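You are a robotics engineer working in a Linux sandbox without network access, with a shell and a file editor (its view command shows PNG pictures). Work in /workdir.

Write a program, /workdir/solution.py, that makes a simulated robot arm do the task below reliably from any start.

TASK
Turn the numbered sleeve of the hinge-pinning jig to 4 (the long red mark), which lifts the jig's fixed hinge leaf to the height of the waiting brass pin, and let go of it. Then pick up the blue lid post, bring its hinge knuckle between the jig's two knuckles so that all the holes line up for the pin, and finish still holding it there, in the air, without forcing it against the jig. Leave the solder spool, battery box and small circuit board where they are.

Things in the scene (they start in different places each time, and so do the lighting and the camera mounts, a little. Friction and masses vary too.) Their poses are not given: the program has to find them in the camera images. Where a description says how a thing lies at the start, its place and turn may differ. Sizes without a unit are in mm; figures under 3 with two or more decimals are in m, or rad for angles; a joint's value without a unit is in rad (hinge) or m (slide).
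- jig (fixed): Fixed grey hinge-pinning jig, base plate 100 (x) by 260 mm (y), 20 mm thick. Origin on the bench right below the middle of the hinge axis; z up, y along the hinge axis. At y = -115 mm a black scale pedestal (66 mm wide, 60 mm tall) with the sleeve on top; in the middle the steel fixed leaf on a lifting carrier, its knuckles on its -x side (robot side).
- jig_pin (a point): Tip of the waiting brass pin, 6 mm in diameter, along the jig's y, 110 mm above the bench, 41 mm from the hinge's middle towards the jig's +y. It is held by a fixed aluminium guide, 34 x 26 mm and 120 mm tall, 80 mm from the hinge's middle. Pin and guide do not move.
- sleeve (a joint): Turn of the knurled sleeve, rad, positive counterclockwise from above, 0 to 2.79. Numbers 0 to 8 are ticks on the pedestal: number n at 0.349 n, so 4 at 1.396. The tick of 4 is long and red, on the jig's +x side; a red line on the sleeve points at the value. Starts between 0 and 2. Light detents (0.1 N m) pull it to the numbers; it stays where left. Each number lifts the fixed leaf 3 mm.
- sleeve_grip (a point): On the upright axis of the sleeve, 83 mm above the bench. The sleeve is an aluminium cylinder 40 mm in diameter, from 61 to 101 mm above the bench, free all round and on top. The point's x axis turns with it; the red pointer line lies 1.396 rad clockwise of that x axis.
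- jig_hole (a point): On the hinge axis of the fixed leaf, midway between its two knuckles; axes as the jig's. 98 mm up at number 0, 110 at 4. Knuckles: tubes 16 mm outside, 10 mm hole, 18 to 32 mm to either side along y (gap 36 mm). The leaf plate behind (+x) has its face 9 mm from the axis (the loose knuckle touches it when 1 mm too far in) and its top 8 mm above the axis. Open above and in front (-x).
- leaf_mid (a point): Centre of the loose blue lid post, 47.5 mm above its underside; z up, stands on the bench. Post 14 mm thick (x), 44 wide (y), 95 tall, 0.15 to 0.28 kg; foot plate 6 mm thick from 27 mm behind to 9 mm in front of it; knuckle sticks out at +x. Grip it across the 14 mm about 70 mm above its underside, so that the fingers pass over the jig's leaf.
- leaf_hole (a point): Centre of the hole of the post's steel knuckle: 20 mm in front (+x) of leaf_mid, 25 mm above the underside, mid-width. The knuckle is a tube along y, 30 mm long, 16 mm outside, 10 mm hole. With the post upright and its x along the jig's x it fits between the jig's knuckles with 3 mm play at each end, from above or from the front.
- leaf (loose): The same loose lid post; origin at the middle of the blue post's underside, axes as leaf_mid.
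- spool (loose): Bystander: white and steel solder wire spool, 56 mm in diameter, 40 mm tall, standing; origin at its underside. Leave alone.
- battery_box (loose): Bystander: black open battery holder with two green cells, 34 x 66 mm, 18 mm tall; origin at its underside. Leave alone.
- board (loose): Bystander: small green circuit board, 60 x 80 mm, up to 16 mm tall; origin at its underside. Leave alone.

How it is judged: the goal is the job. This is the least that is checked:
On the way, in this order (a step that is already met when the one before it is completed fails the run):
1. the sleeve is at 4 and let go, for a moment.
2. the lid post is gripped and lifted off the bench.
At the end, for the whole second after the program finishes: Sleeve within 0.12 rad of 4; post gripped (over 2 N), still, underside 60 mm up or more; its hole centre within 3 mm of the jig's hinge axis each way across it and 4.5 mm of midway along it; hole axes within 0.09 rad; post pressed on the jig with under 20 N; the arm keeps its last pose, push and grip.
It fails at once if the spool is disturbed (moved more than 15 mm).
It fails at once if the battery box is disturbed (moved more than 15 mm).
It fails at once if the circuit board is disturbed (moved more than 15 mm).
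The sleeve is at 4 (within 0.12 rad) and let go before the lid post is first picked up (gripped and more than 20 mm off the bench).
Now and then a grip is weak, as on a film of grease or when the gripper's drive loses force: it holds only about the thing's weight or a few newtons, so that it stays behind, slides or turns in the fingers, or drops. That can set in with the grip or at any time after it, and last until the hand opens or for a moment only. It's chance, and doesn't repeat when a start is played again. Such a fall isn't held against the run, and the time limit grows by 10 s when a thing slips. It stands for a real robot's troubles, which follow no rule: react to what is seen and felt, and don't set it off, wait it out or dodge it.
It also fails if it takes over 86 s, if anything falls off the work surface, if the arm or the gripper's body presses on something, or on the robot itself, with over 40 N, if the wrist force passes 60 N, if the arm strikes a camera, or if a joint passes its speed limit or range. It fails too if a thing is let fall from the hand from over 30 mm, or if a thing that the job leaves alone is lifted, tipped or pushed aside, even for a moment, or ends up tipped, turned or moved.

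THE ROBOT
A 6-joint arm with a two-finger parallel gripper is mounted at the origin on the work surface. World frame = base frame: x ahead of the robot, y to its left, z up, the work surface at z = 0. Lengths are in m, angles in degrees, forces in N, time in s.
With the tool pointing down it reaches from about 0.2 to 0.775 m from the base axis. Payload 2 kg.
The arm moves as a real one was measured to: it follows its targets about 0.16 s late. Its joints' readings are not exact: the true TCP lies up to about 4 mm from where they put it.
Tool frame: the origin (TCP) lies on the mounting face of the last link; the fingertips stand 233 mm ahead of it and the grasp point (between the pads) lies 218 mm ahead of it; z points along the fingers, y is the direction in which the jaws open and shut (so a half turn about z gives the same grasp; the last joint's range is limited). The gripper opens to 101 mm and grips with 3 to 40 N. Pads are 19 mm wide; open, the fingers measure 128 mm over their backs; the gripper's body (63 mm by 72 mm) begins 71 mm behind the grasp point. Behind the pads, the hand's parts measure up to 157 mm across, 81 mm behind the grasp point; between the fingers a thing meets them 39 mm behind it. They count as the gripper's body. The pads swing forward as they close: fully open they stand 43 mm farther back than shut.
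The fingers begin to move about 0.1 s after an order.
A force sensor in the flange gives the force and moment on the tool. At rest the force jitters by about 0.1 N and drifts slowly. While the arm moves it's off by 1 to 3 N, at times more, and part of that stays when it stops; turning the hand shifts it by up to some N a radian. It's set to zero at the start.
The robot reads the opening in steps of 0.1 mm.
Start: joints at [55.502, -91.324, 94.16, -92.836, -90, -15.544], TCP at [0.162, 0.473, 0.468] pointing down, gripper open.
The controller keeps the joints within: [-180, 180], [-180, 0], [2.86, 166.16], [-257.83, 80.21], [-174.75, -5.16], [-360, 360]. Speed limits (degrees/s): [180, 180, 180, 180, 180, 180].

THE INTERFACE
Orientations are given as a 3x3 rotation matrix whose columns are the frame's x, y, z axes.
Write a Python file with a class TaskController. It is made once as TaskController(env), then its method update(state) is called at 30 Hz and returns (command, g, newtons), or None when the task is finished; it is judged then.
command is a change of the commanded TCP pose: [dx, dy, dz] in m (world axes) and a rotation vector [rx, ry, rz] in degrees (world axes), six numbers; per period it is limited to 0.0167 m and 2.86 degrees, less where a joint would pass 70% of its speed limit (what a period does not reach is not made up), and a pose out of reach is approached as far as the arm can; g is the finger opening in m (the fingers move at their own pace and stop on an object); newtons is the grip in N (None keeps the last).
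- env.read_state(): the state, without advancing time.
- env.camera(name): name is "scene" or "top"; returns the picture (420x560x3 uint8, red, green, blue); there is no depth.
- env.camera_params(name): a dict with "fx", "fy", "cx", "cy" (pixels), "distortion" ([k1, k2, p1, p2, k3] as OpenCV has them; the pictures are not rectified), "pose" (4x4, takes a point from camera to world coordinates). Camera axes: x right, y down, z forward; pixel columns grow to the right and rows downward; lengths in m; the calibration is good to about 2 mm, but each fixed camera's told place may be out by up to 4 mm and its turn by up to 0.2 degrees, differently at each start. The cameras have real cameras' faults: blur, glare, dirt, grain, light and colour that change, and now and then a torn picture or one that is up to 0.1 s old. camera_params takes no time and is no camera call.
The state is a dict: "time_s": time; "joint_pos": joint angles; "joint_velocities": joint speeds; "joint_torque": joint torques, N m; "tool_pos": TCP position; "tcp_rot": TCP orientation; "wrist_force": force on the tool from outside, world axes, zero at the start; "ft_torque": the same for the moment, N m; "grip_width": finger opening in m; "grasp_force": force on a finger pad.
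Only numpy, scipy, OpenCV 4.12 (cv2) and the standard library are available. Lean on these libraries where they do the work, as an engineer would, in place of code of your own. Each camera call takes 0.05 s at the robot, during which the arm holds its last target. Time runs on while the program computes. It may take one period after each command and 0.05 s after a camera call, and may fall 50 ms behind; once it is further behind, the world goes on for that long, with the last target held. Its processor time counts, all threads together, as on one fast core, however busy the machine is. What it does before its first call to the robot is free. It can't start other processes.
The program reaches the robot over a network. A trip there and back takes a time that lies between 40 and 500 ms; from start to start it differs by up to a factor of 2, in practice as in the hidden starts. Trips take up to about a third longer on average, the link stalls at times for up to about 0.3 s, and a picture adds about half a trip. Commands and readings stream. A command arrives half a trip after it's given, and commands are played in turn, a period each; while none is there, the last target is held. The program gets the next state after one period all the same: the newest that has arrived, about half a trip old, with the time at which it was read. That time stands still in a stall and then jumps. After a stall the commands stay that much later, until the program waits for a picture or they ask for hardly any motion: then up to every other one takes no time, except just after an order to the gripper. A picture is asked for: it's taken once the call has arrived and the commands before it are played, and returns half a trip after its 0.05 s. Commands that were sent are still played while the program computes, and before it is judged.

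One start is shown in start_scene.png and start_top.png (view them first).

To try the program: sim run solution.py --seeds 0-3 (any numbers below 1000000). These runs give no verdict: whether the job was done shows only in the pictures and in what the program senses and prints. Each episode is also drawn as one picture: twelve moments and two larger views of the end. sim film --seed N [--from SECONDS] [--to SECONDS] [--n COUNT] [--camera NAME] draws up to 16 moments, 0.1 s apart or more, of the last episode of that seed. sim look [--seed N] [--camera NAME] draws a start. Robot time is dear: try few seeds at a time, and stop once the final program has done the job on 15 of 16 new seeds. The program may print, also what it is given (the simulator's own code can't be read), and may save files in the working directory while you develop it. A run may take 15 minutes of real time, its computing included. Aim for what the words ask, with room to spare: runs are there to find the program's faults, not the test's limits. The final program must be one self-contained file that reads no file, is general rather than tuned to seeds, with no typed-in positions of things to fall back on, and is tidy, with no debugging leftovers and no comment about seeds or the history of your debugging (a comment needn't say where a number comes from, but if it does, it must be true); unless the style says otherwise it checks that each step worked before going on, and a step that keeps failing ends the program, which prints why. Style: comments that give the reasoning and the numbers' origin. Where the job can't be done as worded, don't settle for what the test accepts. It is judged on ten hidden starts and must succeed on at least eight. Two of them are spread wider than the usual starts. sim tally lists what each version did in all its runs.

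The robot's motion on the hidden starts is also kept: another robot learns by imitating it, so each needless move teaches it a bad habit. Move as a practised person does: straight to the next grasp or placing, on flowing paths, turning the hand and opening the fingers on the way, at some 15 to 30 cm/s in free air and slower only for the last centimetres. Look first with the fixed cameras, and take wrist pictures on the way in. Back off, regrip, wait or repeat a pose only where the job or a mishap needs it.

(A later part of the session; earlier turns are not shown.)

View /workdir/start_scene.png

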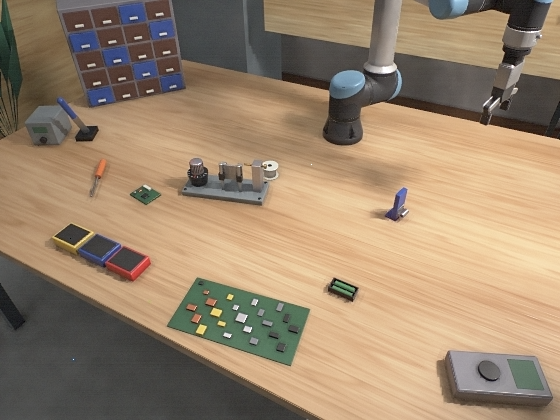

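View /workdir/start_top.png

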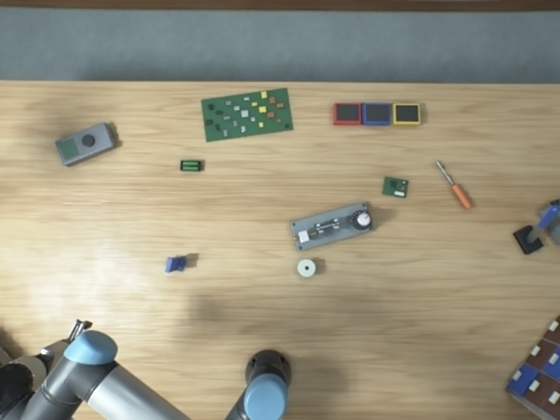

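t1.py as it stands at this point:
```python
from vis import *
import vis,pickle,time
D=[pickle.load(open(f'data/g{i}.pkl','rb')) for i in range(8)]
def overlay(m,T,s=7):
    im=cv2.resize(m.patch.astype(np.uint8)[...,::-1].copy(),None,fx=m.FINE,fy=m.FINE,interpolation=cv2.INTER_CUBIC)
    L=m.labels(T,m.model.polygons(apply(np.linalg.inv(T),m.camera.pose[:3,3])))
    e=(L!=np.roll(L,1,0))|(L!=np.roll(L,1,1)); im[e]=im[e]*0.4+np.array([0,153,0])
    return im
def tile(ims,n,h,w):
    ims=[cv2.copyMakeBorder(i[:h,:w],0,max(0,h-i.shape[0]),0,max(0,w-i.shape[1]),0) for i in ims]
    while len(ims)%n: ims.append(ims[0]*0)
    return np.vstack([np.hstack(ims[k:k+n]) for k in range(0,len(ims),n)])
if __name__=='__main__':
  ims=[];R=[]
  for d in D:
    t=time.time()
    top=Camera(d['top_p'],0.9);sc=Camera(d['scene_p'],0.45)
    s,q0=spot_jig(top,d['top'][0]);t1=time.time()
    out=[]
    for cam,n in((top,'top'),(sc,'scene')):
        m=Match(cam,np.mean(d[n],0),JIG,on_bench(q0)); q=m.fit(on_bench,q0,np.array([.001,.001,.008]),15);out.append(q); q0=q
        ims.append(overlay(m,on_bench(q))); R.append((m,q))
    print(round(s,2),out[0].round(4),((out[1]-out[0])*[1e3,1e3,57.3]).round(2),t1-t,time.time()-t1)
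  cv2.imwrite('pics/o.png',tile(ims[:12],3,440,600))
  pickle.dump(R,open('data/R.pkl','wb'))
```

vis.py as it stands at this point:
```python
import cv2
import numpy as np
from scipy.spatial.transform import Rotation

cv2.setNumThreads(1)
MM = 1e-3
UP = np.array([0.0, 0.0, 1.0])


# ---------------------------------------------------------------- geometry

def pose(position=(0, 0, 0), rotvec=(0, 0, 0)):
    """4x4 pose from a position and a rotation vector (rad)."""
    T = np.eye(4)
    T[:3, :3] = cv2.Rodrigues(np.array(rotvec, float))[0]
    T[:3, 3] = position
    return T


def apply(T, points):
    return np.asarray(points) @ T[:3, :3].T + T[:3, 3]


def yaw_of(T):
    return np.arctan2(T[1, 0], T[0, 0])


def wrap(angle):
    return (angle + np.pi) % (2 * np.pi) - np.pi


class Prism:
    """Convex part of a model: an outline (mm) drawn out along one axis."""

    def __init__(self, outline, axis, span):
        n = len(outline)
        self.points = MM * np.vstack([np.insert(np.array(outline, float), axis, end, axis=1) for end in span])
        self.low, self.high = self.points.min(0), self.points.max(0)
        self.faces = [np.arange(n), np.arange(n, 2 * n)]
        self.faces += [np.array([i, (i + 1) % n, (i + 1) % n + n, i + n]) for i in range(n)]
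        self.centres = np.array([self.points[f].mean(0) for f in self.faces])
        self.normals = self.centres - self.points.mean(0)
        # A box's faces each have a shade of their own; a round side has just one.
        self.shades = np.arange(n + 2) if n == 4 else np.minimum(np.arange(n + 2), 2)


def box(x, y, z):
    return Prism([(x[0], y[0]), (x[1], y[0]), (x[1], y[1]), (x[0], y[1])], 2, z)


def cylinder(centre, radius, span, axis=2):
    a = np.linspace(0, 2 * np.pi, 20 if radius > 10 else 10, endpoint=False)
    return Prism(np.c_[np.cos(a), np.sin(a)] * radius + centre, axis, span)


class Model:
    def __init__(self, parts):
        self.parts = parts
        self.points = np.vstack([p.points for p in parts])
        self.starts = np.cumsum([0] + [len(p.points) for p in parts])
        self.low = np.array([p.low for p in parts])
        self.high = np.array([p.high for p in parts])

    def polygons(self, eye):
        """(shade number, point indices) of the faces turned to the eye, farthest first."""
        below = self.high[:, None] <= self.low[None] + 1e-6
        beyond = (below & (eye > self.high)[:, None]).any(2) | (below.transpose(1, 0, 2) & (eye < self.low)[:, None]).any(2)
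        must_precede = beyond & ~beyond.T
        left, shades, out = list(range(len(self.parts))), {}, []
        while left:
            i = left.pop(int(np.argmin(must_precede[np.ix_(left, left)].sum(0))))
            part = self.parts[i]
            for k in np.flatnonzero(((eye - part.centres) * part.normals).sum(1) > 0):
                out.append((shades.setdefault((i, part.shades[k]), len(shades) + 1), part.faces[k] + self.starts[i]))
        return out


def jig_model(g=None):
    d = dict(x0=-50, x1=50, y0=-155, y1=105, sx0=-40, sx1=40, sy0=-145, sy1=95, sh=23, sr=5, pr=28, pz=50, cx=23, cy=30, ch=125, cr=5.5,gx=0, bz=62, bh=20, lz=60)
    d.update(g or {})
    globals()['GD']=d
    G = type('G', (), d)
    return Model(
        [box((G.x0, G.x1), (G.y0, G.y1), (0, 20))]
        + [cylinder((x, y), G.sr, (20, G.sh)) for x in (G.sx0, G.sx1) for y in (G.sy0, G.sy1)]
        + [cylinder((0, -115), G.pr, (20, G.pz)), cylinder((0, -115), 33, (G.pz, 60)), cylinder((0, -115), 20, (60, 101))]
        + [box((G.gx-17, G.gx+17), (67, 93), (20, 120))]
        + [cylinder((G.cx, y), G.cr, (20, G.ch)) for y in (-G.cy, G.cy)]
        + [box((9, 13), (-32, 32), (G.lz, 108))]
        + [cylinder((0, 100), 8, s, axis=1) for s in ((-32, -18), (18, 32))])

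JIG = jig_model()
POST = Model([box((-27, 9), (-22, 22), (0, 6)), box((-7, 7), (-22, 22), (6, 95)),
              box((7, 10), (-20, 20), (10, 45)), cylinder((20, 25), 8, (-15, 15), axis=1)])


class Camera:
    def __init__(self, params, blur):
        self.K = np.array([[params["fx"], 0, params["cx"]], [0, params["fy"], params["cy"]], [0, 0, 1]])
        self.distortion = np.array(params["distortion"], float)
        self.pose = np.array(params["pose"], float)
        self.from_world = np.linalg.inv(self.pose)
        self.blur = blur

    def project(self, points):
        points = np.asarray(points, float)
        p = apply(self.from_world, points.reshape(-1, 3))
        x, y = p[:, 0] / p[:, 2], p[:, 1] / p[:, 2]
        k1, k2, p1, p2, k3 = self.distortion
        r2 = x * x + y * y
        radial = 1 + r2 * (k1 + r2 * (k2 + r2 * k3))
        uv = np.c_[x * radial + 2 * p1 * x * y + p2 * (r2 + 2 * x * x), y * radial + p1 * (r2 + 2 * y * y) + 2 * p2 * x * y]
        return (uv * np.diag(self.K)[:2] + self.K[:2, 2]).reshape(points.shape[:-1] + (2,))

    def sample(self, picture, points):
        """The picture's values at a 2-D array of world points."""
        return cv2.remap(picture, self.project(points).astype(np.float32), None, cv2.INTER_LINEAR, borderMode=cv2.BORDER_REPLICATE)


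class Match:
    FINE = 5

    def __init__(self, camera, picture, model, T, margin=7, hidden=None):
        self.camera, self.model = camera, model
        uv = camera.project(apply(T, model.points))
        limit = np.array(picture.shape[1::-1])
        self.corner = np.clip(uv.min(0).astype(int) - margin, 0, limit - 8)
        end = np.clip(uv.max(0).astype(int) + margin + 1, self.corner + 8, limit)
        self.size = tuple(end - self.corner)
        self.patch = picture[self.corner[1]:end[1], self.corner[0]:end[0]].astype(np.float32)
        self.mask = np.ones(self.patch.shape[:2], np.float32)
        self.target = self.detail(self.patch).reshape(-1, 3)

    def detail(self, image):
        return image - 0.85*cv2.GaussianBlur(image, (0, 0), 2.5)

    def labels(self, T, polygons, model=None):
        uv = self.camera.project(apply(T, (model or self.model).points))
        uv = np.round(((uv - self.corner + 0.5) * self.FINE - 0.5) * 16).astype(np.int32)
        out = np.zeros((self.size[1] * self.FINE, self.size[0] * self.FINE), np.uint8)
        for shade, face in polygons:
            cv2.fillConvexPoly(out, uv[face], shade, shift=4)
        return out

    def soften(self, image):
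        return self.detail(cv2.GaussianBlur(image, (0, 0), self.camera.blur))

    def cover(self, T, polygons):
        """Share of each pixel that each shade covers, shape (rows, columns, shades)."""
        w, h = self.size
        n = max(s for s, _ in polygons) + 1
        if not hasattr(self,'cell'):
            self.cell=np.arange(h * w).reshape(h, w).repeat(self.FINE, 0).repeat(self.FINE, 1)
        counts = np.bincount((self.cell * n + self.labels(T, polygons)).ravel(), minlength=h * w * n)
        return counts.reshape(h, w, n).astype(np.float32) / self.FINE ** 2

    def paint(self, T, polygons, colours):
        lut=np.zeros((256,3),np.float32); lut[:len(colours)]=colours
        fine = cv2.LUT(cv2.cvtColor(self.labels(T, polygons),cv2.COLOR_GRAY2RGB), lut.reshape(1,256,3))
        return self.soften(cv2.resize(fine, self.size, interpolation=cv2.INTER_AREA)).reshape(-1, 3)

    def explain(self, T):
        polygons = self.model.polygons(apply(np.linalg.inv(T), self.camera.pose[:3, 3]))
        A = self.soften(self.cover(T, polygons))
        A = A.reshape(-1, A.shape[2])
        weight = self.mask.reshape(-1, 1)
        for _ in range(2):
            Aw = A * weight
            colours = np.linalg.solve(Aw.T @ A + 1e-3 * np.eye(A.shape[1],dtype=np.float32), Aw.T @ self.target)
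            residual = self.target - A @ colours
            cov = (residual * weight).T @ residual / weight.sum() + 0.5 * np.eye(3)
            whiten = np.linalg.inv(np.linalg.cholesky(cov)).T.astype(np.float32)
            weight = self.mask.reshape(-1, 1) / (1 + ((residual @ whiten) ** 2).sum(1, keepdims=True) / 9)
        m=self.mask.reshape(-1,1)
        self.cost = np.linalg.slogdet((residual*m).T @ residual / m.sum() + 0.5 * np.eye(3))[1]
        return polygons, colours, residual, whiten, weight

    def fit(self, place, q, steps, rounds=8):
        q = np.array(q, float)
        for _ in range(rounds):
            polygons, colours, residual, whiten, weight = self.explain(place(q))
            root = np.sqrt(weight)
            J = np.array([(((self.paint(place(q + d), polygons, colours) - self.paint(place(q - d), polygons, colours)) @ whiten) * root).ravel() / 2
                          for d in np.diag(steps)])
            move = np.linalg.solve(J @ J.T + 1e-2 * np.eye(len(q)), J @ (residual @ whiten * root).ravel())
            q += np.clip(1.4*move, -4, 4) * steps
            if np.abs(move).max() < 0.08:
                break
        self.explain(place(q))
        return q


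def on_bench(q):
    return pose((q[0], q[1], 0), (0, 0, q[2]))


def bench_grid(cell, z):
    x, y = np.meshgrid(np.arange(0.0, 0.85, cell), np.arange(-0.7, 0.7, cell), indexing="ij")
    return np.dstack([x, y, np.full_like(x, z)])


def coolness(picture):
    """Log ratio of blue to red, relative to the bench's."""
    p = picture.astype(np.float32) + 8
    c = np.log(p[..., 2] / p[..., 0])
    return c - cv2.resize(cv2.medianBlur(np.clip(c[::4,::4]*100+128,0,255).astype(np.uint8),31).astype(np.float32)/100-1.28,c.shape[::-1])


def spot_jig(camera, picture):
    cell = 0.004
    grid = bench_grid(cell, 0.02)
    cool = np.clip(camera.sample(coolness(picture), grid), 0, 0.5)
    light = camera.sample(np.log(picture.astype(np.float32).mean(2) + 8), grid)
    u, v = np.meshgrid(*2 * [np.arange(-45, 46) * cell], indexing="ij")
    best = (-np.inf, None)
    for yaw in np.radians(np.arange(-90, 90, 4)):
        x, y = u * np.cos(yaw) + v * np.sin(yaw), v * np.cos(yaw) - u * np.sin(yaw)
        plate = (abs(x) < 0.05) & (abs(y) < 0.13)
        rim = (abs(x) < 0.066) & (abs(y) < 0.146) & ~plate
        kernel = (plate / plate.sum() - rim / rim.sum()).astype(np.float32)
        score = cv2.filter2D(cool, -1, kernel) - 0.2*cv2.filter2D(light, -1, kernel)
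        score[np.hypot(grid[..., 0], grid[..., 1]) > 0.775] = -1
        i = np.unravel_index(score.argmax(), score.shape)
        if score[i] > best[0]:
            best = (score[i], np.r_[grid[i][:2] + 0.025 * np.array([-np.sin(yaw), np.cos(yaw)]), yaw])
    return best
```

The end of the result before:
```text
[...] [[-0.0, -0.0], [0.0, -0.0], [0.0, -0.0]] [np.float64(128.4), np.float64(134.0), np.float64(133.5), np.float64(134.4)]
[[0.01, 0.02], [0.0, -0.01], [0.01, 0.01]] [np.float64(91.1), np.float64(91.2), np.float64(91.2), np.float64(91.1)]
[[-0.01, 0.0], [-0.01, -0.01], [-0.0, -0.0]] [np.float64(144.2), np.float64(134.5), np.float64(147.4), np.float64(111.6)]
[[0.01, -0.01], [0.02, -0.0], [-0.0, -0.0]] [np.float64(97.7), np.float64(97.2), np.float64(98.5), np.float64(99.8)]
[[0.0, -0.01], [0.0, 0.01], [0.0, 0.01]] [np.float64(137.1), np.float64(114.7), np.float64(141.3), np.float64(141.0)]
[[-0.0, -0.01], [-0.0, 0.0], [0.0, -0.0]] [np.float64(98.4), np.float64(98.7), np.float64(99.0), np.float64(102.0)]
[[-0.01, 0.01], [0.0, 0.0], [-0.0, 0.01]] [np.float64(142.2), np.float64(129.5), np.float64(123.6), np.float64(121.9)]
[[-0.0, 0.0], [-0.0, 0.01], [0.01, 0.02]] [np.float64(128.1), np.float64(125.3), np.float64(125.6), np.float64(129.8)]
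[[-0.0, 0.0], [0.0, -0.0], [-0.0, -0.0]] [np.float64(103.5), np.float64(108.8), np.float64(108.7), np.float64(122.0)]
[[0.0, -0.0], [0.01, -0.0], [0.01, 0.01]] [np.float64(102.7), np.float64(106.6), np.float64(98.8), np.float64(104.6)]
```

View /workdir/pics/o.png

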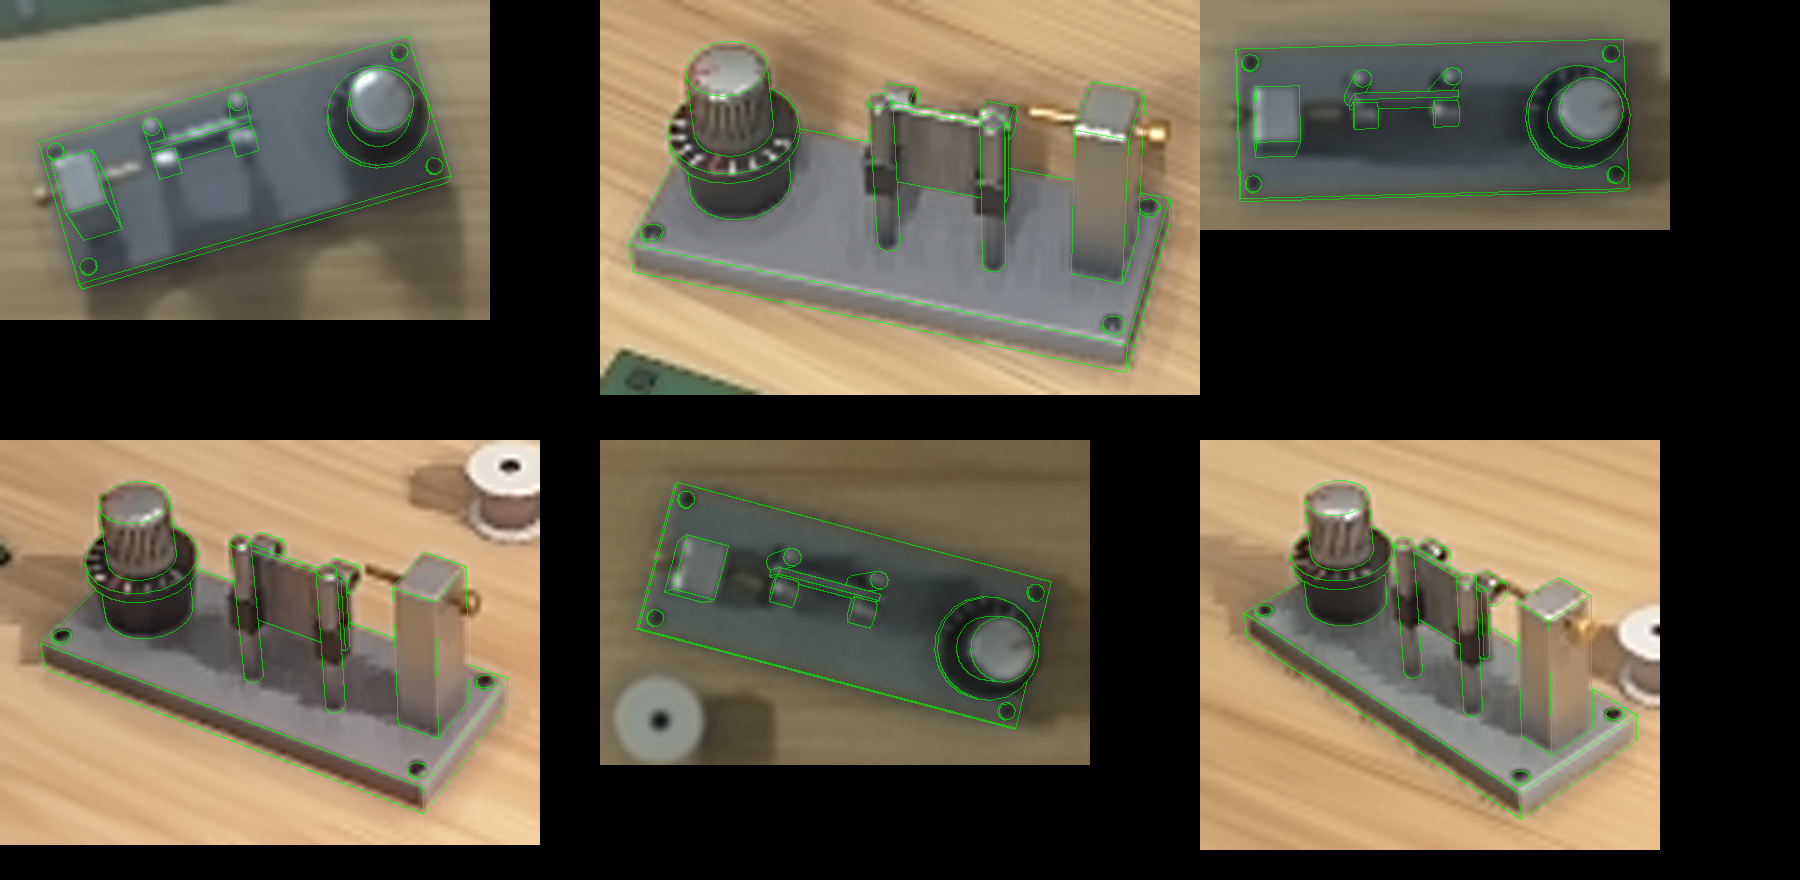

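```bash
cd /workdir; sed -i 's/d = dict(x0=-50.*/d = dict(x0=-45,x1=55,y0=-155,y1=105,sx0=-36,sx1=46,sy0=-146,sy1=96,sh=21.5,sr=5.3,pr=26,pz=54,cx=20,cy=27.5,ch=119,cr=5.5,gx=0,lz=58)/' vis.py; cat > t3.py <<'E'
from t1 import *
R=pickle.load(open('data/R.pkl','rb'))
np.set_printoptions(suppress=True,precision=2)
st=np.array([.001,.001,.008])
for k,n in((0,'top'),(1,'scene')):
  res={}
  for (m0,q),d in zip(R[k::2],D):
    cam=m0.camera; im=np.mean(d[n],0).astype('f');Y=im@np.float32([.299,.587,.114])
    T=on_bench(q)
    for nm,p in(('all',im),('lum',np.dstack([Y]*3)),('chroma',im-Y[...,None]),('R',im[...,[0,0,0]]),('B',im[...,[2,2,2]]),('sleeve',im),('guide',im),('plate',im),('single',d[n][0])):
        cam.blur=(1.1,.6)[k]
        m=Match(cam,p,JIG,T)
        if nm in('sleeve','guide','plate'):
            parts={'sleeve':JIG.parts[6:8],'guide':JIG.parts[8:9],'plate':JIG.parts[5:]}[nm]
            M=Model(parts);L=m.labels(T,M.polygons(apply(np.linalg.inv(T),cam.pose[:3,3])),M)
            mk=cv2.dilate((L[2::5,2::5]>0).astype('f'),np.ones((5,5)));m.mask=1-mk if nm=='plate' else mk
        if nm in('sleeve','guide'): r=np.r_[m.fit(lambda a:on_bench([*a,q[2]]),q[:2],st[:2],12),q[2]]
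        else: r=m.fit(on_bench,q,st,12)
        res.setdefault(nm,[]).append(np.r_[apply(np.linalg.inv(T),[*r[:2],0])[:2]*1e3,(r[2]-q[2])*57.3])
        if nm in('lum','chroma'):
            cs=[]
            for b in(.3,.5,.7,.9,1.1,1.4,1.8): cam.blur=b;m.explain(on_bench(r));cs.append(m.cost)
            res.setdefault(nm+'blur',[]).append(cs)
  for nm in res: print(n,nm,np.mean(res[nm],0),np.std(res[nm],0))
E
OPENBLAS_NUM_THREADS=1 python3 t3.py
```

```text
top all [-3.87  0.76  0.53] [0.7  0.25 0.37]
top lum [-3.99  0.7   0.6 ] [0.66 0.38 0.4 ]
top lumblur [3.77 3.72 3.68 3.69 3.71 3.75 3.82] [0.35 0.36 0.37 0.37 0.36 0.35 0.34]
top chroma [-3.53  0.57  0.46] [0.48 0.31 0.37]
top chromablur [ 0.82  0.68  0.52  0.37  0.21 -0.03 -0.31] [0.28 0.29 0.31 0.33 0.35 0.4  0.48]
top R [-3.23  0.52  0.32] [1.39 0.45 0.9 ]
top B [-4.11  0.87  0.6 ] [0.76 0.37 0.4 ]
top sleeve [-3.48  1.89  0.  ] [1.35 0.35 0.  ]
top guide [-4.88 -0.88  0.  ] [1.06 0.81 0.  ]
top plate [-3.67  0.2   0.61] [0.61 0.53 0.27]
top single [-3.87  0.74  0.54] [0.67 0.27 0.37]
scene all [-2.5  -0.99  0.41] [0.67 0.37 0.2 ]
scene lum [-2.49 -0.88  0.39] [0.83 0.39 0.22]
scene lumblur [4.93 4.91 4.9  4.91 4.93 4.96 5.  ] [0.18 0.19 0.19 0.19 0.19 0.19 0.19]
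scene chroma [-2.47 -0.91  0.45] [0.41 0.46 0.18]
scene chromablur [1.93 1.76 1.58 1.45 1.33 1.21 1.15] [0.43 0.45 0.46 0.47 0.48 0.49 0.49]
scene R [-2.63 -0.98  0.41] [0.76 0.47 0.2 ]
scene B [-2.21 -0.66  0.38] [0.89 0.31 0.27]
scene sleeve [-0.45  0.37  0.  ] [0.78 0.73 0.  ]
scene guide [-2.42  0.07  0.  ] [1.15 0.81 0.  ]
scene plate [-2.5  -1.04  0.34] [0.68 0.3  0.33]
scene single [-2.55 -0.98  0.43] [0.63 0.36 0.21]
```

```bash
cd /workdir; cat > t4.py <<'E'
from t1 import *
R=pickle.load(open('data/R.pkl','rb'))
rows=[[],[],[],[],[],[]]
for i,d in enumerate(D):
  for k,n in((0,'top'),(1,'scene')):
    m,q=R[2*i+k]; q=m.fit(on_bench,q,np.array([.001,.001,.008])) if setattr(m,'model',JIG) is None else 0
    a=np.linspace(.035,-.035,210);X,Y=np.meshgrid(a,a,indexing='ij')
    P=apply(on_bench(q),np.dstack([X,Y-.115,X*0+.101]))
    im=cv2.remap(d[n][0],m.camera.project(P).astype('f'),None,cv2.INTER_CUBIC)
    y=cv2.cvtColor(im,cv2.COLOR_RGB2YCrCb).astype('f')
    rows[3*k].append(im[...,::-1].copy())
    for j,ch in((1,y[...,0]),(2,y[...,1]+.7*y[...,2])):
        rows[3*k+j].append(cv2.cvtColor(cv2.normalize(ch,None,0,255,cv2.NORM_MINMAX).astype('u1'),cv2.COLOR_GRAY2BGR))
    cv2.circle(rows[3*k][-1],(105,105),60,(0,255,0));cv2.circle(rows[3*k][-1],(105,105),1,(0,255,0))
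cv2.imwrite('pics/o.png',np.vstack([np.hstack(r) for r in rows]))
E
OPENBLAS_NUM_THREADS=1 python3 t4.py
```

View /workdir/pics/o.png

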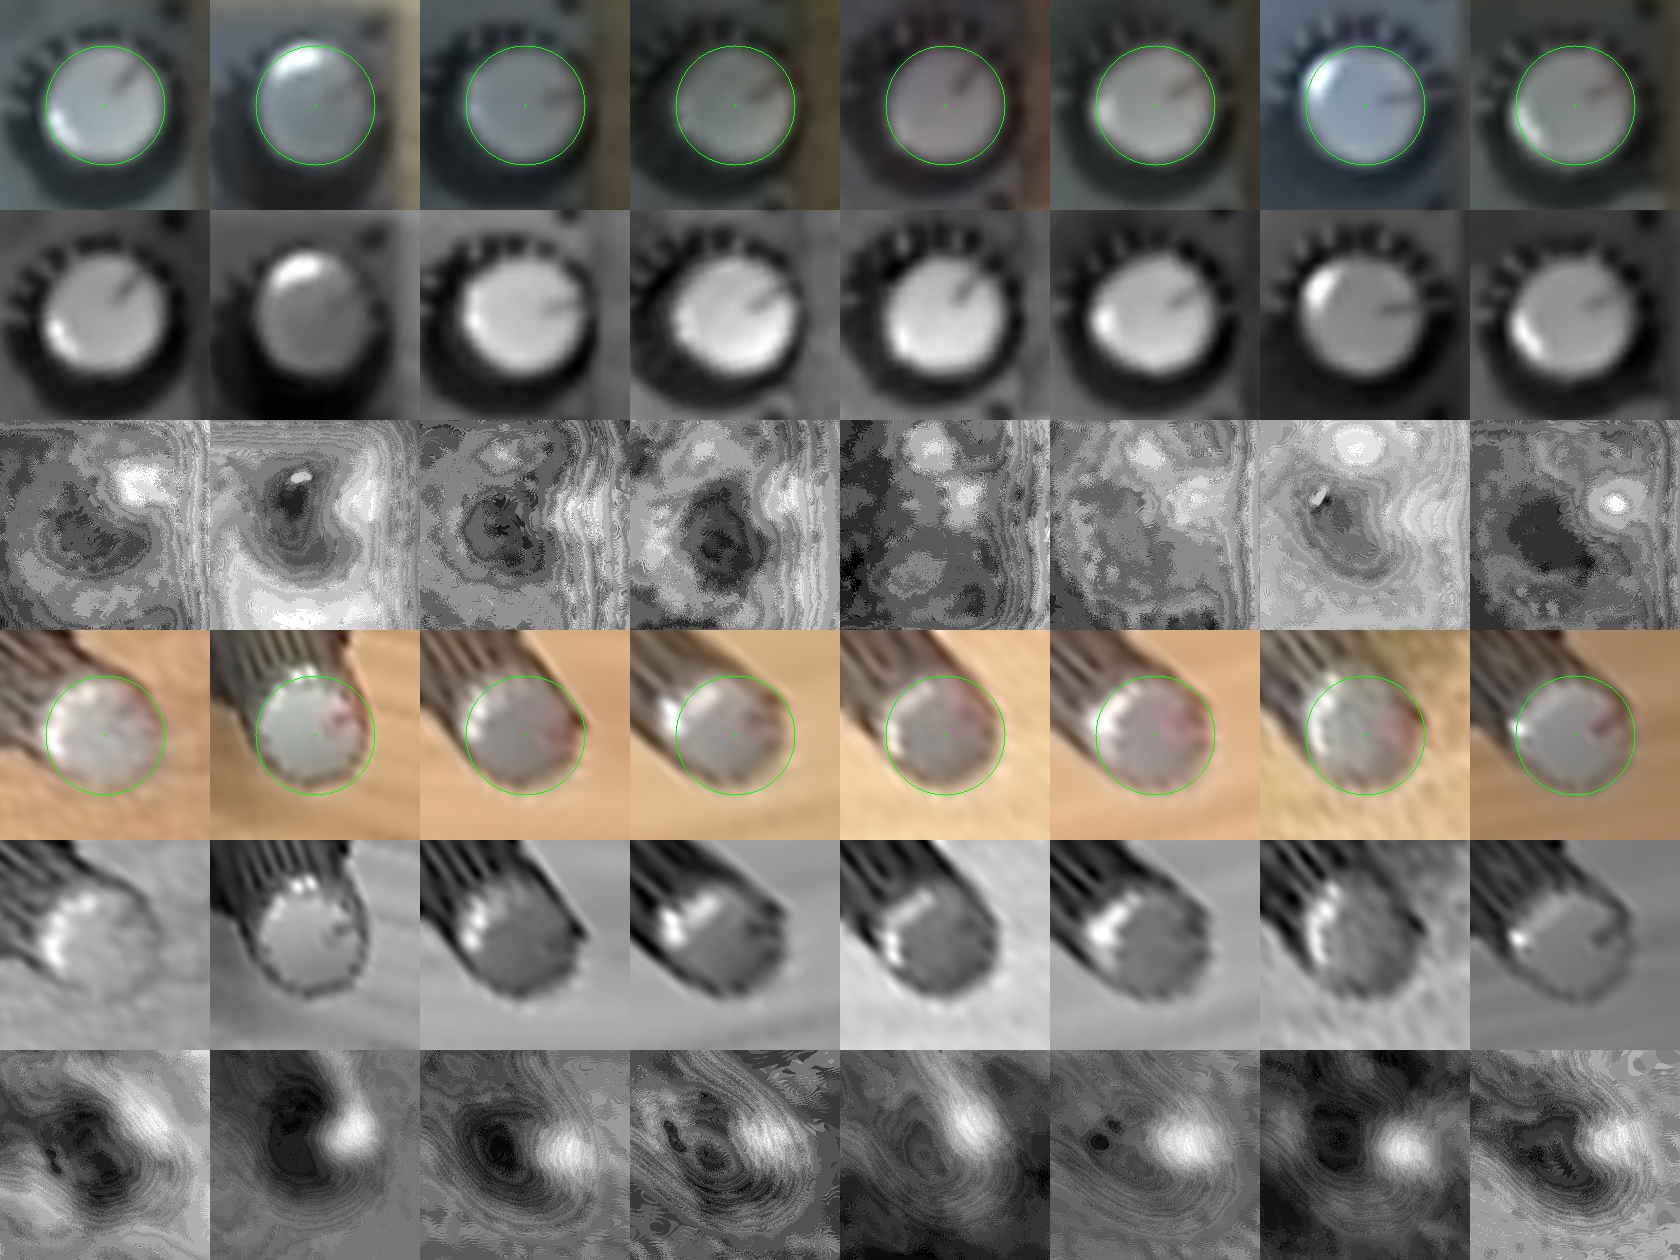

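```bash
cd /workdir; python3 - <<'E'
s=open('vis.py').read()
a=s.index('def jig_model');b=s.index('class Camera')
s=s[:a]+'''def jig_model(lift):
    """The jig with its leaf raised by `lift` mm. Sizes that the task does not give
    (plate offset, screws, pedestal waist, carrier) were fitted to pictures."""
    z = 98 + lift
    return Model(
        [box((-45.5, 54.5), (-154.5, 104.5), (0, 20))]
        + [cylinder((x, y), 5.3, (20, 21.5)) for x in (-36.3, 45.3) for y in (-145.7, 95.3)]
        + [cylinder((0, -115), r, span) for r, span in ((26, (20, 54)), (33, (54, 60)), (20, (60, 101)))]
        + [box((-17, 17), (67, 93), (20, 120))]
        + [cylinder((20, y), 5.5, (20, 119)) for y in (-27.5, 27.5)]
        + [box((9, 13), (-32, 32), (z - 42, z + 8))]
        + [cylinder((0, z), 8, span, axis=1) for span in ((-32, -18), (18, 32))])


POST = Model([box((-27, 9), (-22, 22), (0, 6)), box((-7, 7), (-22, 22), (6, 95)),
              box((7, 10), (-20, 20), (10, 45)), cylinder((20, 25), 8, (-15, 15), axis=1)])


'''+s[b:]
a=s.index('class Match')
s=s[:a]+'''class Match:
    """Compares a drawing of a model with a patch of a picture.

    Light and colours change, so each face's colour is solved for by least squares and
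    only the shape counts. Smooth shading and glare are filtered out of both sides.
    """
    FINE = 5                      # drawing steps per pixel
    COLOUR_BLUR = 1.9             # pixels: both cameras smear colour more than brightness

    def __init__(self, camera, picture, model, T, margin=7):
        self.camera, self.model = camera, model
        uv = camera.project(apply(T, model.points))
        limit = np.array(picture.shape[1::-1])
        self.corner = np.clip(uv.min(0).astype(int) - margin, 0, limit - 8)
        end = np.clip(uv.max(0).astype(int) + margin + 1, self.corner + 8, limit)
        w, h = self.size = tuple(end - self.corner)
        self.patch = picture[self.corner[1]:end[1], self.corner[0]:end[0]]
        planes = cv2.split(cv2.cvtColor(self.patch.astype(np.float32), cv2.COLOR_RGB2YCrCb))
        self.target = np.array([self.detail(p).ravel() for p in planes])
        self.mask = np.ones(h * w, np.float32)
        self.cell = np.arange(h * w, dtype=np.int32).reshape(h, w).repeat(self.FINE, 0).repeat(self.FINE, 1)

    @staticmethod
    def detail(image):
        return image - 0.85 * cv2.blur(image, (9, 9))

    def polygons(self, model, T):
        return model.polygons(apply(np.linalg.inv(T), self.camera.pose[:3, 3]))

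    def draw(self, model, T, polygons):
        """Fine picture of shade numbers, 0 for the background."""
        uv = self.camera.project(apply(T, model.points))
        uv = np.round(((uv - self.corner + 0.5) * self.FINE - 0.5) * 16).astype(np.int32)
        shades = np.zeros(self.cell.shape, np.uint8)
        for shade, face in polygons:
            cv2.fillConvexPoly(shades, uv[face], shade, shift=4)
        return shades

    def ignore(self, model, T):
        """Leave out the pixels that another thing hides."""
        hidden = self.draw(model, T, self.polygons(model, T)) > 0
        hidden = cv2.resize(hidden.astype(np.float32), self.size, interpolation=cv2.INTER_AREA)
        self.mask *= cv2.dilate(hidden, np.ones((3, 3))).ravel() < 0.5

    def layers(self, T, polygons):
        """How each shade shows in each pixel: for brightness, and for the two colour planes."""
        w, h = self.size
        n = max(shade for shade, _ in polygons) + 1
        counts = np.bincount((self.cell * n + self.draw(self.model, T, polygons)).ravel(), minlength=h * w * n)
        cover = self.detail(counts.reshape(h, w, n).astype(np.float32) / self.FINE ** 2)
        bright, colour = (cv2.GaussianBlur(cover, (0, 0), s).reshape(-1, n) for s in (self.camera.blur, self.COLOUR_BLUR))
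        return bright, colour, colour

    def paint(self, T, polygons, colours):
        shades = self.draw(self.model, T, polygons)
        planes = []
        for values, blur in zip(colours, (self.camera.blur, self.COLOUR_BLUR, self.COLOUR_BLUR)):
            fine = cv2.LUT(shades, np.resize(values, 256).astype(np.float32))
            plane = cv2.resize(fine, self.size, interpolation=cv2.INTER_AREA)
            planes.append(cv2.GaussianBlur(self.detail(plane), (0, 0), blur).ravel())
        return np.array(planes)

    def explain(self, T):
        """Best colours at pose T. Sets `cost`, the log of the share of the patch left unexplained."""
        polygons = self.polygons(self.model, T)
        colours = []
        for A, target in zip(layers := self.layers(T, polygons), self.target):
            seen = A.T * self.mask
            colours.append(np.linalg.solve(seen @ A + 1e-3 * np.eye(A.shape[1]), seen @ target))
        residual = self.target - [A @ c for A, c in zip(layers, colours)]
        variance = residual ** 2 @ self.mask / self.mask.sum() + 0.3
        spread = self.target - (self.target @ self.mask / self.mask.sum())[:, None]
        self.cost = np.log(variance / (spread ** 2 @ self.mask / self.mask.sum() + 0.3)).mean()
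        # Highlights and shadows are not in the model: large residuals get less weight.
        weight = self.mask / (variance[:, None] + residual ** 2 / 3)
        return polygons, colours, residual, weight

    def equations(self, place, q, steps):
        """Gauss-Newton normal equations for the pose place(q), in units of `steps`."""
        polygons, colours, residual, weight = self.explain(place(q))
        J = np.array([(self.paint(place(q + d / 2), polygons, colours)
                       - self.paint(place(q - d / 2), polygons, colours)).ravel() for d in np.diag(steps)])
        weighted = J * weight.ravel()
        return weighted @ J.T, weighted @ residual.ravel()


def fit(views, q, steps, rounds=8, prior=0.01):
    """Refine the parameters q over views, each a (Match, function from q to pose).
    `prior` holds each parameter near its first value."""
    first, q = np.array(q, float), np.array(q, float)
    for _ in range(rounds):
        H, g = map(sum, zip(*(match.equations(place, q, steps) for match, place in views)))
        move = np.linalg.solve(H + prior * np.eye(len(q)), g + prior * (first - q) / steps)
        q += np.clip(1.3 * move, -3, 3) * steps
        if np.abs(move).max() < 0.06:
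            break
    return q


def cost(views, q):
    for match, place in views:
        match.explain(place(q))
    return np.mean([match.cost for match, _ in views])


BENCH_STEPS = np.array([1.5 * MM, 1.5 * MM, 0.012])


def on_bench(q):
    return pose((q[0], q[1], 0), (0, 0, q[2]))


def bench_grid(cell, z):
    """World points at height z over the part of the bench in front of the robot."""
    x, y = np.meshgrid(np.arange(0.0, 0.9, cell), np.arange(-0.7, 0.7, cell), indexing="ij")
    return np.dstack([x, y, np.full_like(x, z)])


def in_reach(grid):
    distance = np.hypot(grid[..., 0], grid[..., 1])
    return (distance > 0.2) & (distance < 0.775)


def coolness(picture):
    """Log ratio of blue to red, less that of the wood around; shadows hardly change it."""
    p = picture.astype(np.float32) + 8
    ratio = np.log(p[..., 2] / p[..., 0])
    wood = cv2.medianBlur(np.clip(ratio[::4, ::4] * 100 + 128, 0, 255).astype(np.uint8), 31)
    return ratio - cv2.resize(wood.astype(np.float32) / 100 - 1.28, ratio.shape[::-1])


def spot_jig(cameras, pictures):
    """Rough (x, y, yaw) of the jig: a grey 100 x 260 mm rectangle with wood all round."""
    cell = 6 * MM
    grid = bench_grid(cell, 20 * MM)
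    grey = sum(share * np.clip(cameras[n].sample(coolness(pictures[n]), grid), 0, 0.4)
               for n, share in (("top", 0.7), ("scene", 0.3)))
    u, v = np.meshgrid(*2 * [np.arange(-28, 29) * cell], indexing="ij")
    best, reach = (-np.inf, None), in_reach(grid)
    for yaw in np.radians(np.arange(-88, 90, 4)):          # the knuckles face the robot
        x, y = np.abs(u * np.cos(yaw) + v * np.sin(yaw)), np.abs(v * np.cos(yaw) - u * np.sin(yaw))
        plate = (x < 0.05) & (y < 0.13)
        rim = (x < 0.068) & (y < 0.148) & ~plate
        score = cv2.filter2D(grey, -1, (plate / plate.sum() - rim / rim.sum()).astype(np.float32)) * reach
        i = np.unravel_index(score.argmax(), score.shape)
        if score[i] > best[0]:
            origin = apply(on_bench([*grid[i][:2], yaw]), (-4.5 * MM, 25 * MM, 0))
            best = (score[i], np.array([*origin[:2], yaw]))
    return best[1]


def find_jig(cameras, pictures):
    """The jig's pose as each camera sees it (their calibrations differ), and the worse cost."""
    q, poses, costs = spot_jig(cameras, pictures), {}, []
    model = jig_model(3)
    for name in ("top", "scene"):
        views = [(Match(cameras[name], pictures[name], model, on_bench(q)), on_bench)]
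        q = fit(views, q, BENCH_STEPS, rounds=12)
        poses[name] = on_bench(q)
        costs.append(views[0][0].cost)
    return poses, max(costs)


def pointer_evidence(camera, picture, jig):
    """Two scores per candidate of SLEEVE_ANGLES: a dark line and a red patch on the sleeve's top."""
    a, r = np.meshgrid(np.radians(np.arange(360) - 80.0), np.linspace(7, 16, 7) * MM)
    points = apply(jig, np.dstack([r * np.cos(a), r * np.sin(a) - 0.115, np.full_like(a, 0.101)]))
    ring = camera.sample(cv2.cvtColor(picture.astype(np.float32), cv2.COLOR_RGB2YCrCb), points).mean(0)
    dark = gaussian_filter1d(ring[:, 0], 11, order=2, mode="wrap")
    red = gaussian_filter1d(ring[:, 1] + 0.7 * ring[:, 2], 6, mode="wrap")
    return dark*121/ring[:,0].mean(), red-np.median(red)


def spot_post(cameras, pictures, heights):
    """Rough (x, y) of the post: where both cameras see blue, small enough to have wood around."""
    grid = bench_grid(5 * MM, 0)
    seen = []
    for name, camera in cameras.items():
        p = pictures[name].astype(np.float32) + 8
        blue = np.clip(np.minimum(coolness(pictures[name]) - 0.3, 2*np.log(p[..., 2] / p[..., 1])), 0, 0.6)
        seen.append(np.mean([camera.sample(blue, grid + z * UP) for z in heights], axis=0))
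    both = np.sqrt(seen[0] * seen[1])
    score = (cv2.GaussianBlur(both, (0, 0), 2) - cv2.GaussianBlur(both, (0, 0), 10)) * in_reach(grid)
    i = np.unravel_index(score.argmax(), score.shape)
    return grid[i][:2], score[i]
'''
s=s.replace("from scipy.spatial","from scipy.ndimage import gaussian_filter1d\nfrom scipy.spatial")
open('vis.py','w').write(s)
E
cat > t1.py <<'E'
from vis import *
import vis,pickle,time
np.set_printoptions(suppress=True,precision=2,linewidth=200)
D=[pickle.load(open(f'data/g{i}.pkl','rb')) for i in range(8)]
def overlay(m,T,z=1):
    im=cv2.resize(m.patch.astype(np.uint8)[...,::-1].copy(),None,fx=m.FINE*z,fy=m.FINE*z,interpolation=cv2.INTER_CUBIC)
    L=m.draw(m.model,T,m.polygons(m.model,T)).repeat(z,0).repeat(z,1)
    e=(L!=np.roll(L,1,0))|(L!=np.roll(L,1,1)); im[e]=im[e]*0.4+np.array([0,153,0])
    k=m.mask.reshape(m.size[::-1]).repeat(m.FINE*z,0).repeat(m.FINE*z,1)<.5; im[k]=im[k]*.7+np.array([0,0,60])
    return im
def tile(ims,n,h,w):
    ims=[cv2.copyMakeBorder(i[:h,:w],0,max(0,h-i.shape[0]),0,max(0,w-i.shape[1]),0) for i in ims]
    while len(ims)%n: ims.append(ims[0]*0)
    return np.vstack([np.hstack(ims[k:k+n]) for k in range(0,len(ims),n)])
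if __name__=='__main__':
  ims=[]
  for d in D:
    t=time.time()
    C={'top':Camera(d['top_p'],0.8),'scene':Camera(d['scene_p'],0.6)}; P={n:d[n][0] for n in C}
    J,c=find_jig(C,P);t1=time.time()
    print('jig',c.round(2),(J['scene']-J['top'])[:2,3]*1e3,round((yaw_of(J['scene'])-yaw_of(J['top']))*57.3,2),round(t1-t,2))
    for n in C:
        e=pointer_evidence(C[n],P[n],J[n]); print('   ',n,[(int(x[np.r_[-20:180]].argmax()-20),round(float(x[np.r_[-20:180]].max()),3)) for x in e])
    xy,s=spot_post(C,P,(.02,.05,.08));t2=time.time()
    off=(J['scene']-J['top'])[:2,3]
    V=[(Match(C[n],P[n],POST,on_bench([*xy,0]),10),(lambda q,o=o:on_bench([*(q[:2]+o),q[2]]))) for n,o in(('top',0),('scene',off))]
    st=np.array([.002,.002,.06])
    H=[]
    for y in np.radians(np.arange(0,360,30)):
        q=fit(V,[*xy,y],st,3);H.append((cost(V,q),q))
    H.sort(key=lambda h:h[0]);q=fit(V,H[0][1],st)
    print('   post',s.round(2),q*[1e3,1e3,57.3],(xy-q[:2])*1e3,[(round(float(c),2),int(a[2]*57.3)) for c,a in H[:6]],round(time.time()-t2,2))
    for v in V:
        r=fit([v],q,st);print('       ',(r-q)*[1e3,1e3,57.3],round(v[0].cost,2)); ims.append(overlay(v[0],v[1](r),1))
  cv2.imwrite('pics/o.png',tile(ims,6,300,260))
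E
OPENBLAS_NUM_THREADS=1 python3 t1.py
```

View /workdir/pics/o.png

```text
jig -0.91 [-10.15  -2.72] 0.23 0.48
    top [(40, 0.063), (42, 2.676)]
    scene [(38, 0.046), (30, 3.962)]
   post 0.31 [506.53 407.64 187.52] [ 8.47 -2.64] [(-1.37, 181), (-1.16, 202), (-0.93, 24), (-0.71, 3), (-0.67, 48), (-0.65, 229)] 0.54
        [ 0.88 -1.06 -0.5 ] -1.8
        [-0.64  0.08  0.29] -2.1
jig -0.79 [ 6.21 -3.22] 0.5 0.5
    top [(17, 0.032), (18, 3.092)]
    scene [(18, 0.06), (18, 10.319)]
   post 0.36 [482.11 262.52 238.  ] [2.89 2.48] [(-1.96, 239), (-1.6, 227), (-1.12, 60), (-0.94, 43), (-0.73, 264), (-0.66, 80)] 0.48
        [-1.99  0.54 -3.22] -1.66
        [ 0.26 -0.04  0.61] -2.56
jig -1.08 [2.31 2.62] 0.21 0.46
    top [(0, 0.046), (-1, 1.83)]
    scene [(-4, 0.028), (-9, 5.922)]
   post 0.29 [467.67 330.96 211.  ] [2.33 4.04] [(-1.72, 211), (-1.1, 230), (-1.08, 34), (-0.93, 183), (-0.86, 54), (-0.83, 0)] 0.49
        [-0.66  0.14 -2.66] -1.5
        [-0.11 -0.06  0.55] -2.03
jig -0.91 [-0.1   6.16] 0.02 0.47
    top [(14, 0.064), (11, 1.913)]
    scene [(27, 0.038), (17, 3.545)]
   post 0.38 [503.95 288.15 209.9 ] [6.05 6.85] [(-1.38, 211), (-1.06, 185), (-1.02, 236), (-1.01, 31), (-0.87, 54), (-0.85, 3)] 0.53
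        [ 0.99  2.59 -0.57] -1.5
        [-0.6  -0.29  0.28] -2.46
jig -0.89 [5.25 1.4 ] 0.07 0.38
    top [(40, 0.06), (41, 1.265)]
    scene [(33, 0.02), (36, 6.294)]
   post 0.25 [502.31 196.03 131.78] [2.69 3.97] [(-1.85, 131), (-1.55, 137), (-1.13, 308), (-0.88, 320), (-0.64, 93), (-0.61, 270)] 0.36
        [-1.03 -0.49  2.06] -1.75
        [ 1.02  0.39 -0.54] -2.04
jig -0.92 [ 0.82 -0.53] 0.56 0.23
    top [(17, 0.055), (19, 2.185)]
    scene [(14, 0.035), (5, 6.674)]
   post 0.25 [463.9  417.34 333.96] [-3.9   2.66] [(-1.62, 333), (-1.2, 149), (-1.07, 318), (-0.92, 134), (-0.84, -1), (-0.73, 179)] 0.44
        [ 1.47 -2.16  1.84] -1.54
        [-0.34  0.09  0.27] -1.94
jig -0.87 [-0.34 -3.08] 0.61 0.31
    top [(-1, 0.059), (-2, 2.486)]
    scene [(12, 0.016), (-4, 7.641)]
   post 0.4 [401.03 366.84 119.49] [ 3.97 -1.84] [(-1.91, 119), (-1.16, 137), (-1.16, 300), (-0.81, 91), (-0.79, 323), (-0.67, 272)] 0.4
        [-0.67 -0.73  2.92] -1.99
        [ 0.3   0.35 -1.05] -1.98
jig -1.21 [-0.88  3.51] -0.28 0.41
    top [(15, 0.046), (18, 3.204)]
    scene [(7, 0.062), (7, 5.147)]
   post 0.37 [512.81 317.83  74.11] [-2.81  2.17] [(-1.85, 73), (-1.81, 76), (-1.14, 251), (-1.06, 261), (-0.73, 117), (-0.7, 36)] 0.4
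        [-0.3   0.13 -1.06] -1.85
        [ 0.68 -0.08  0.62] -1.89
```

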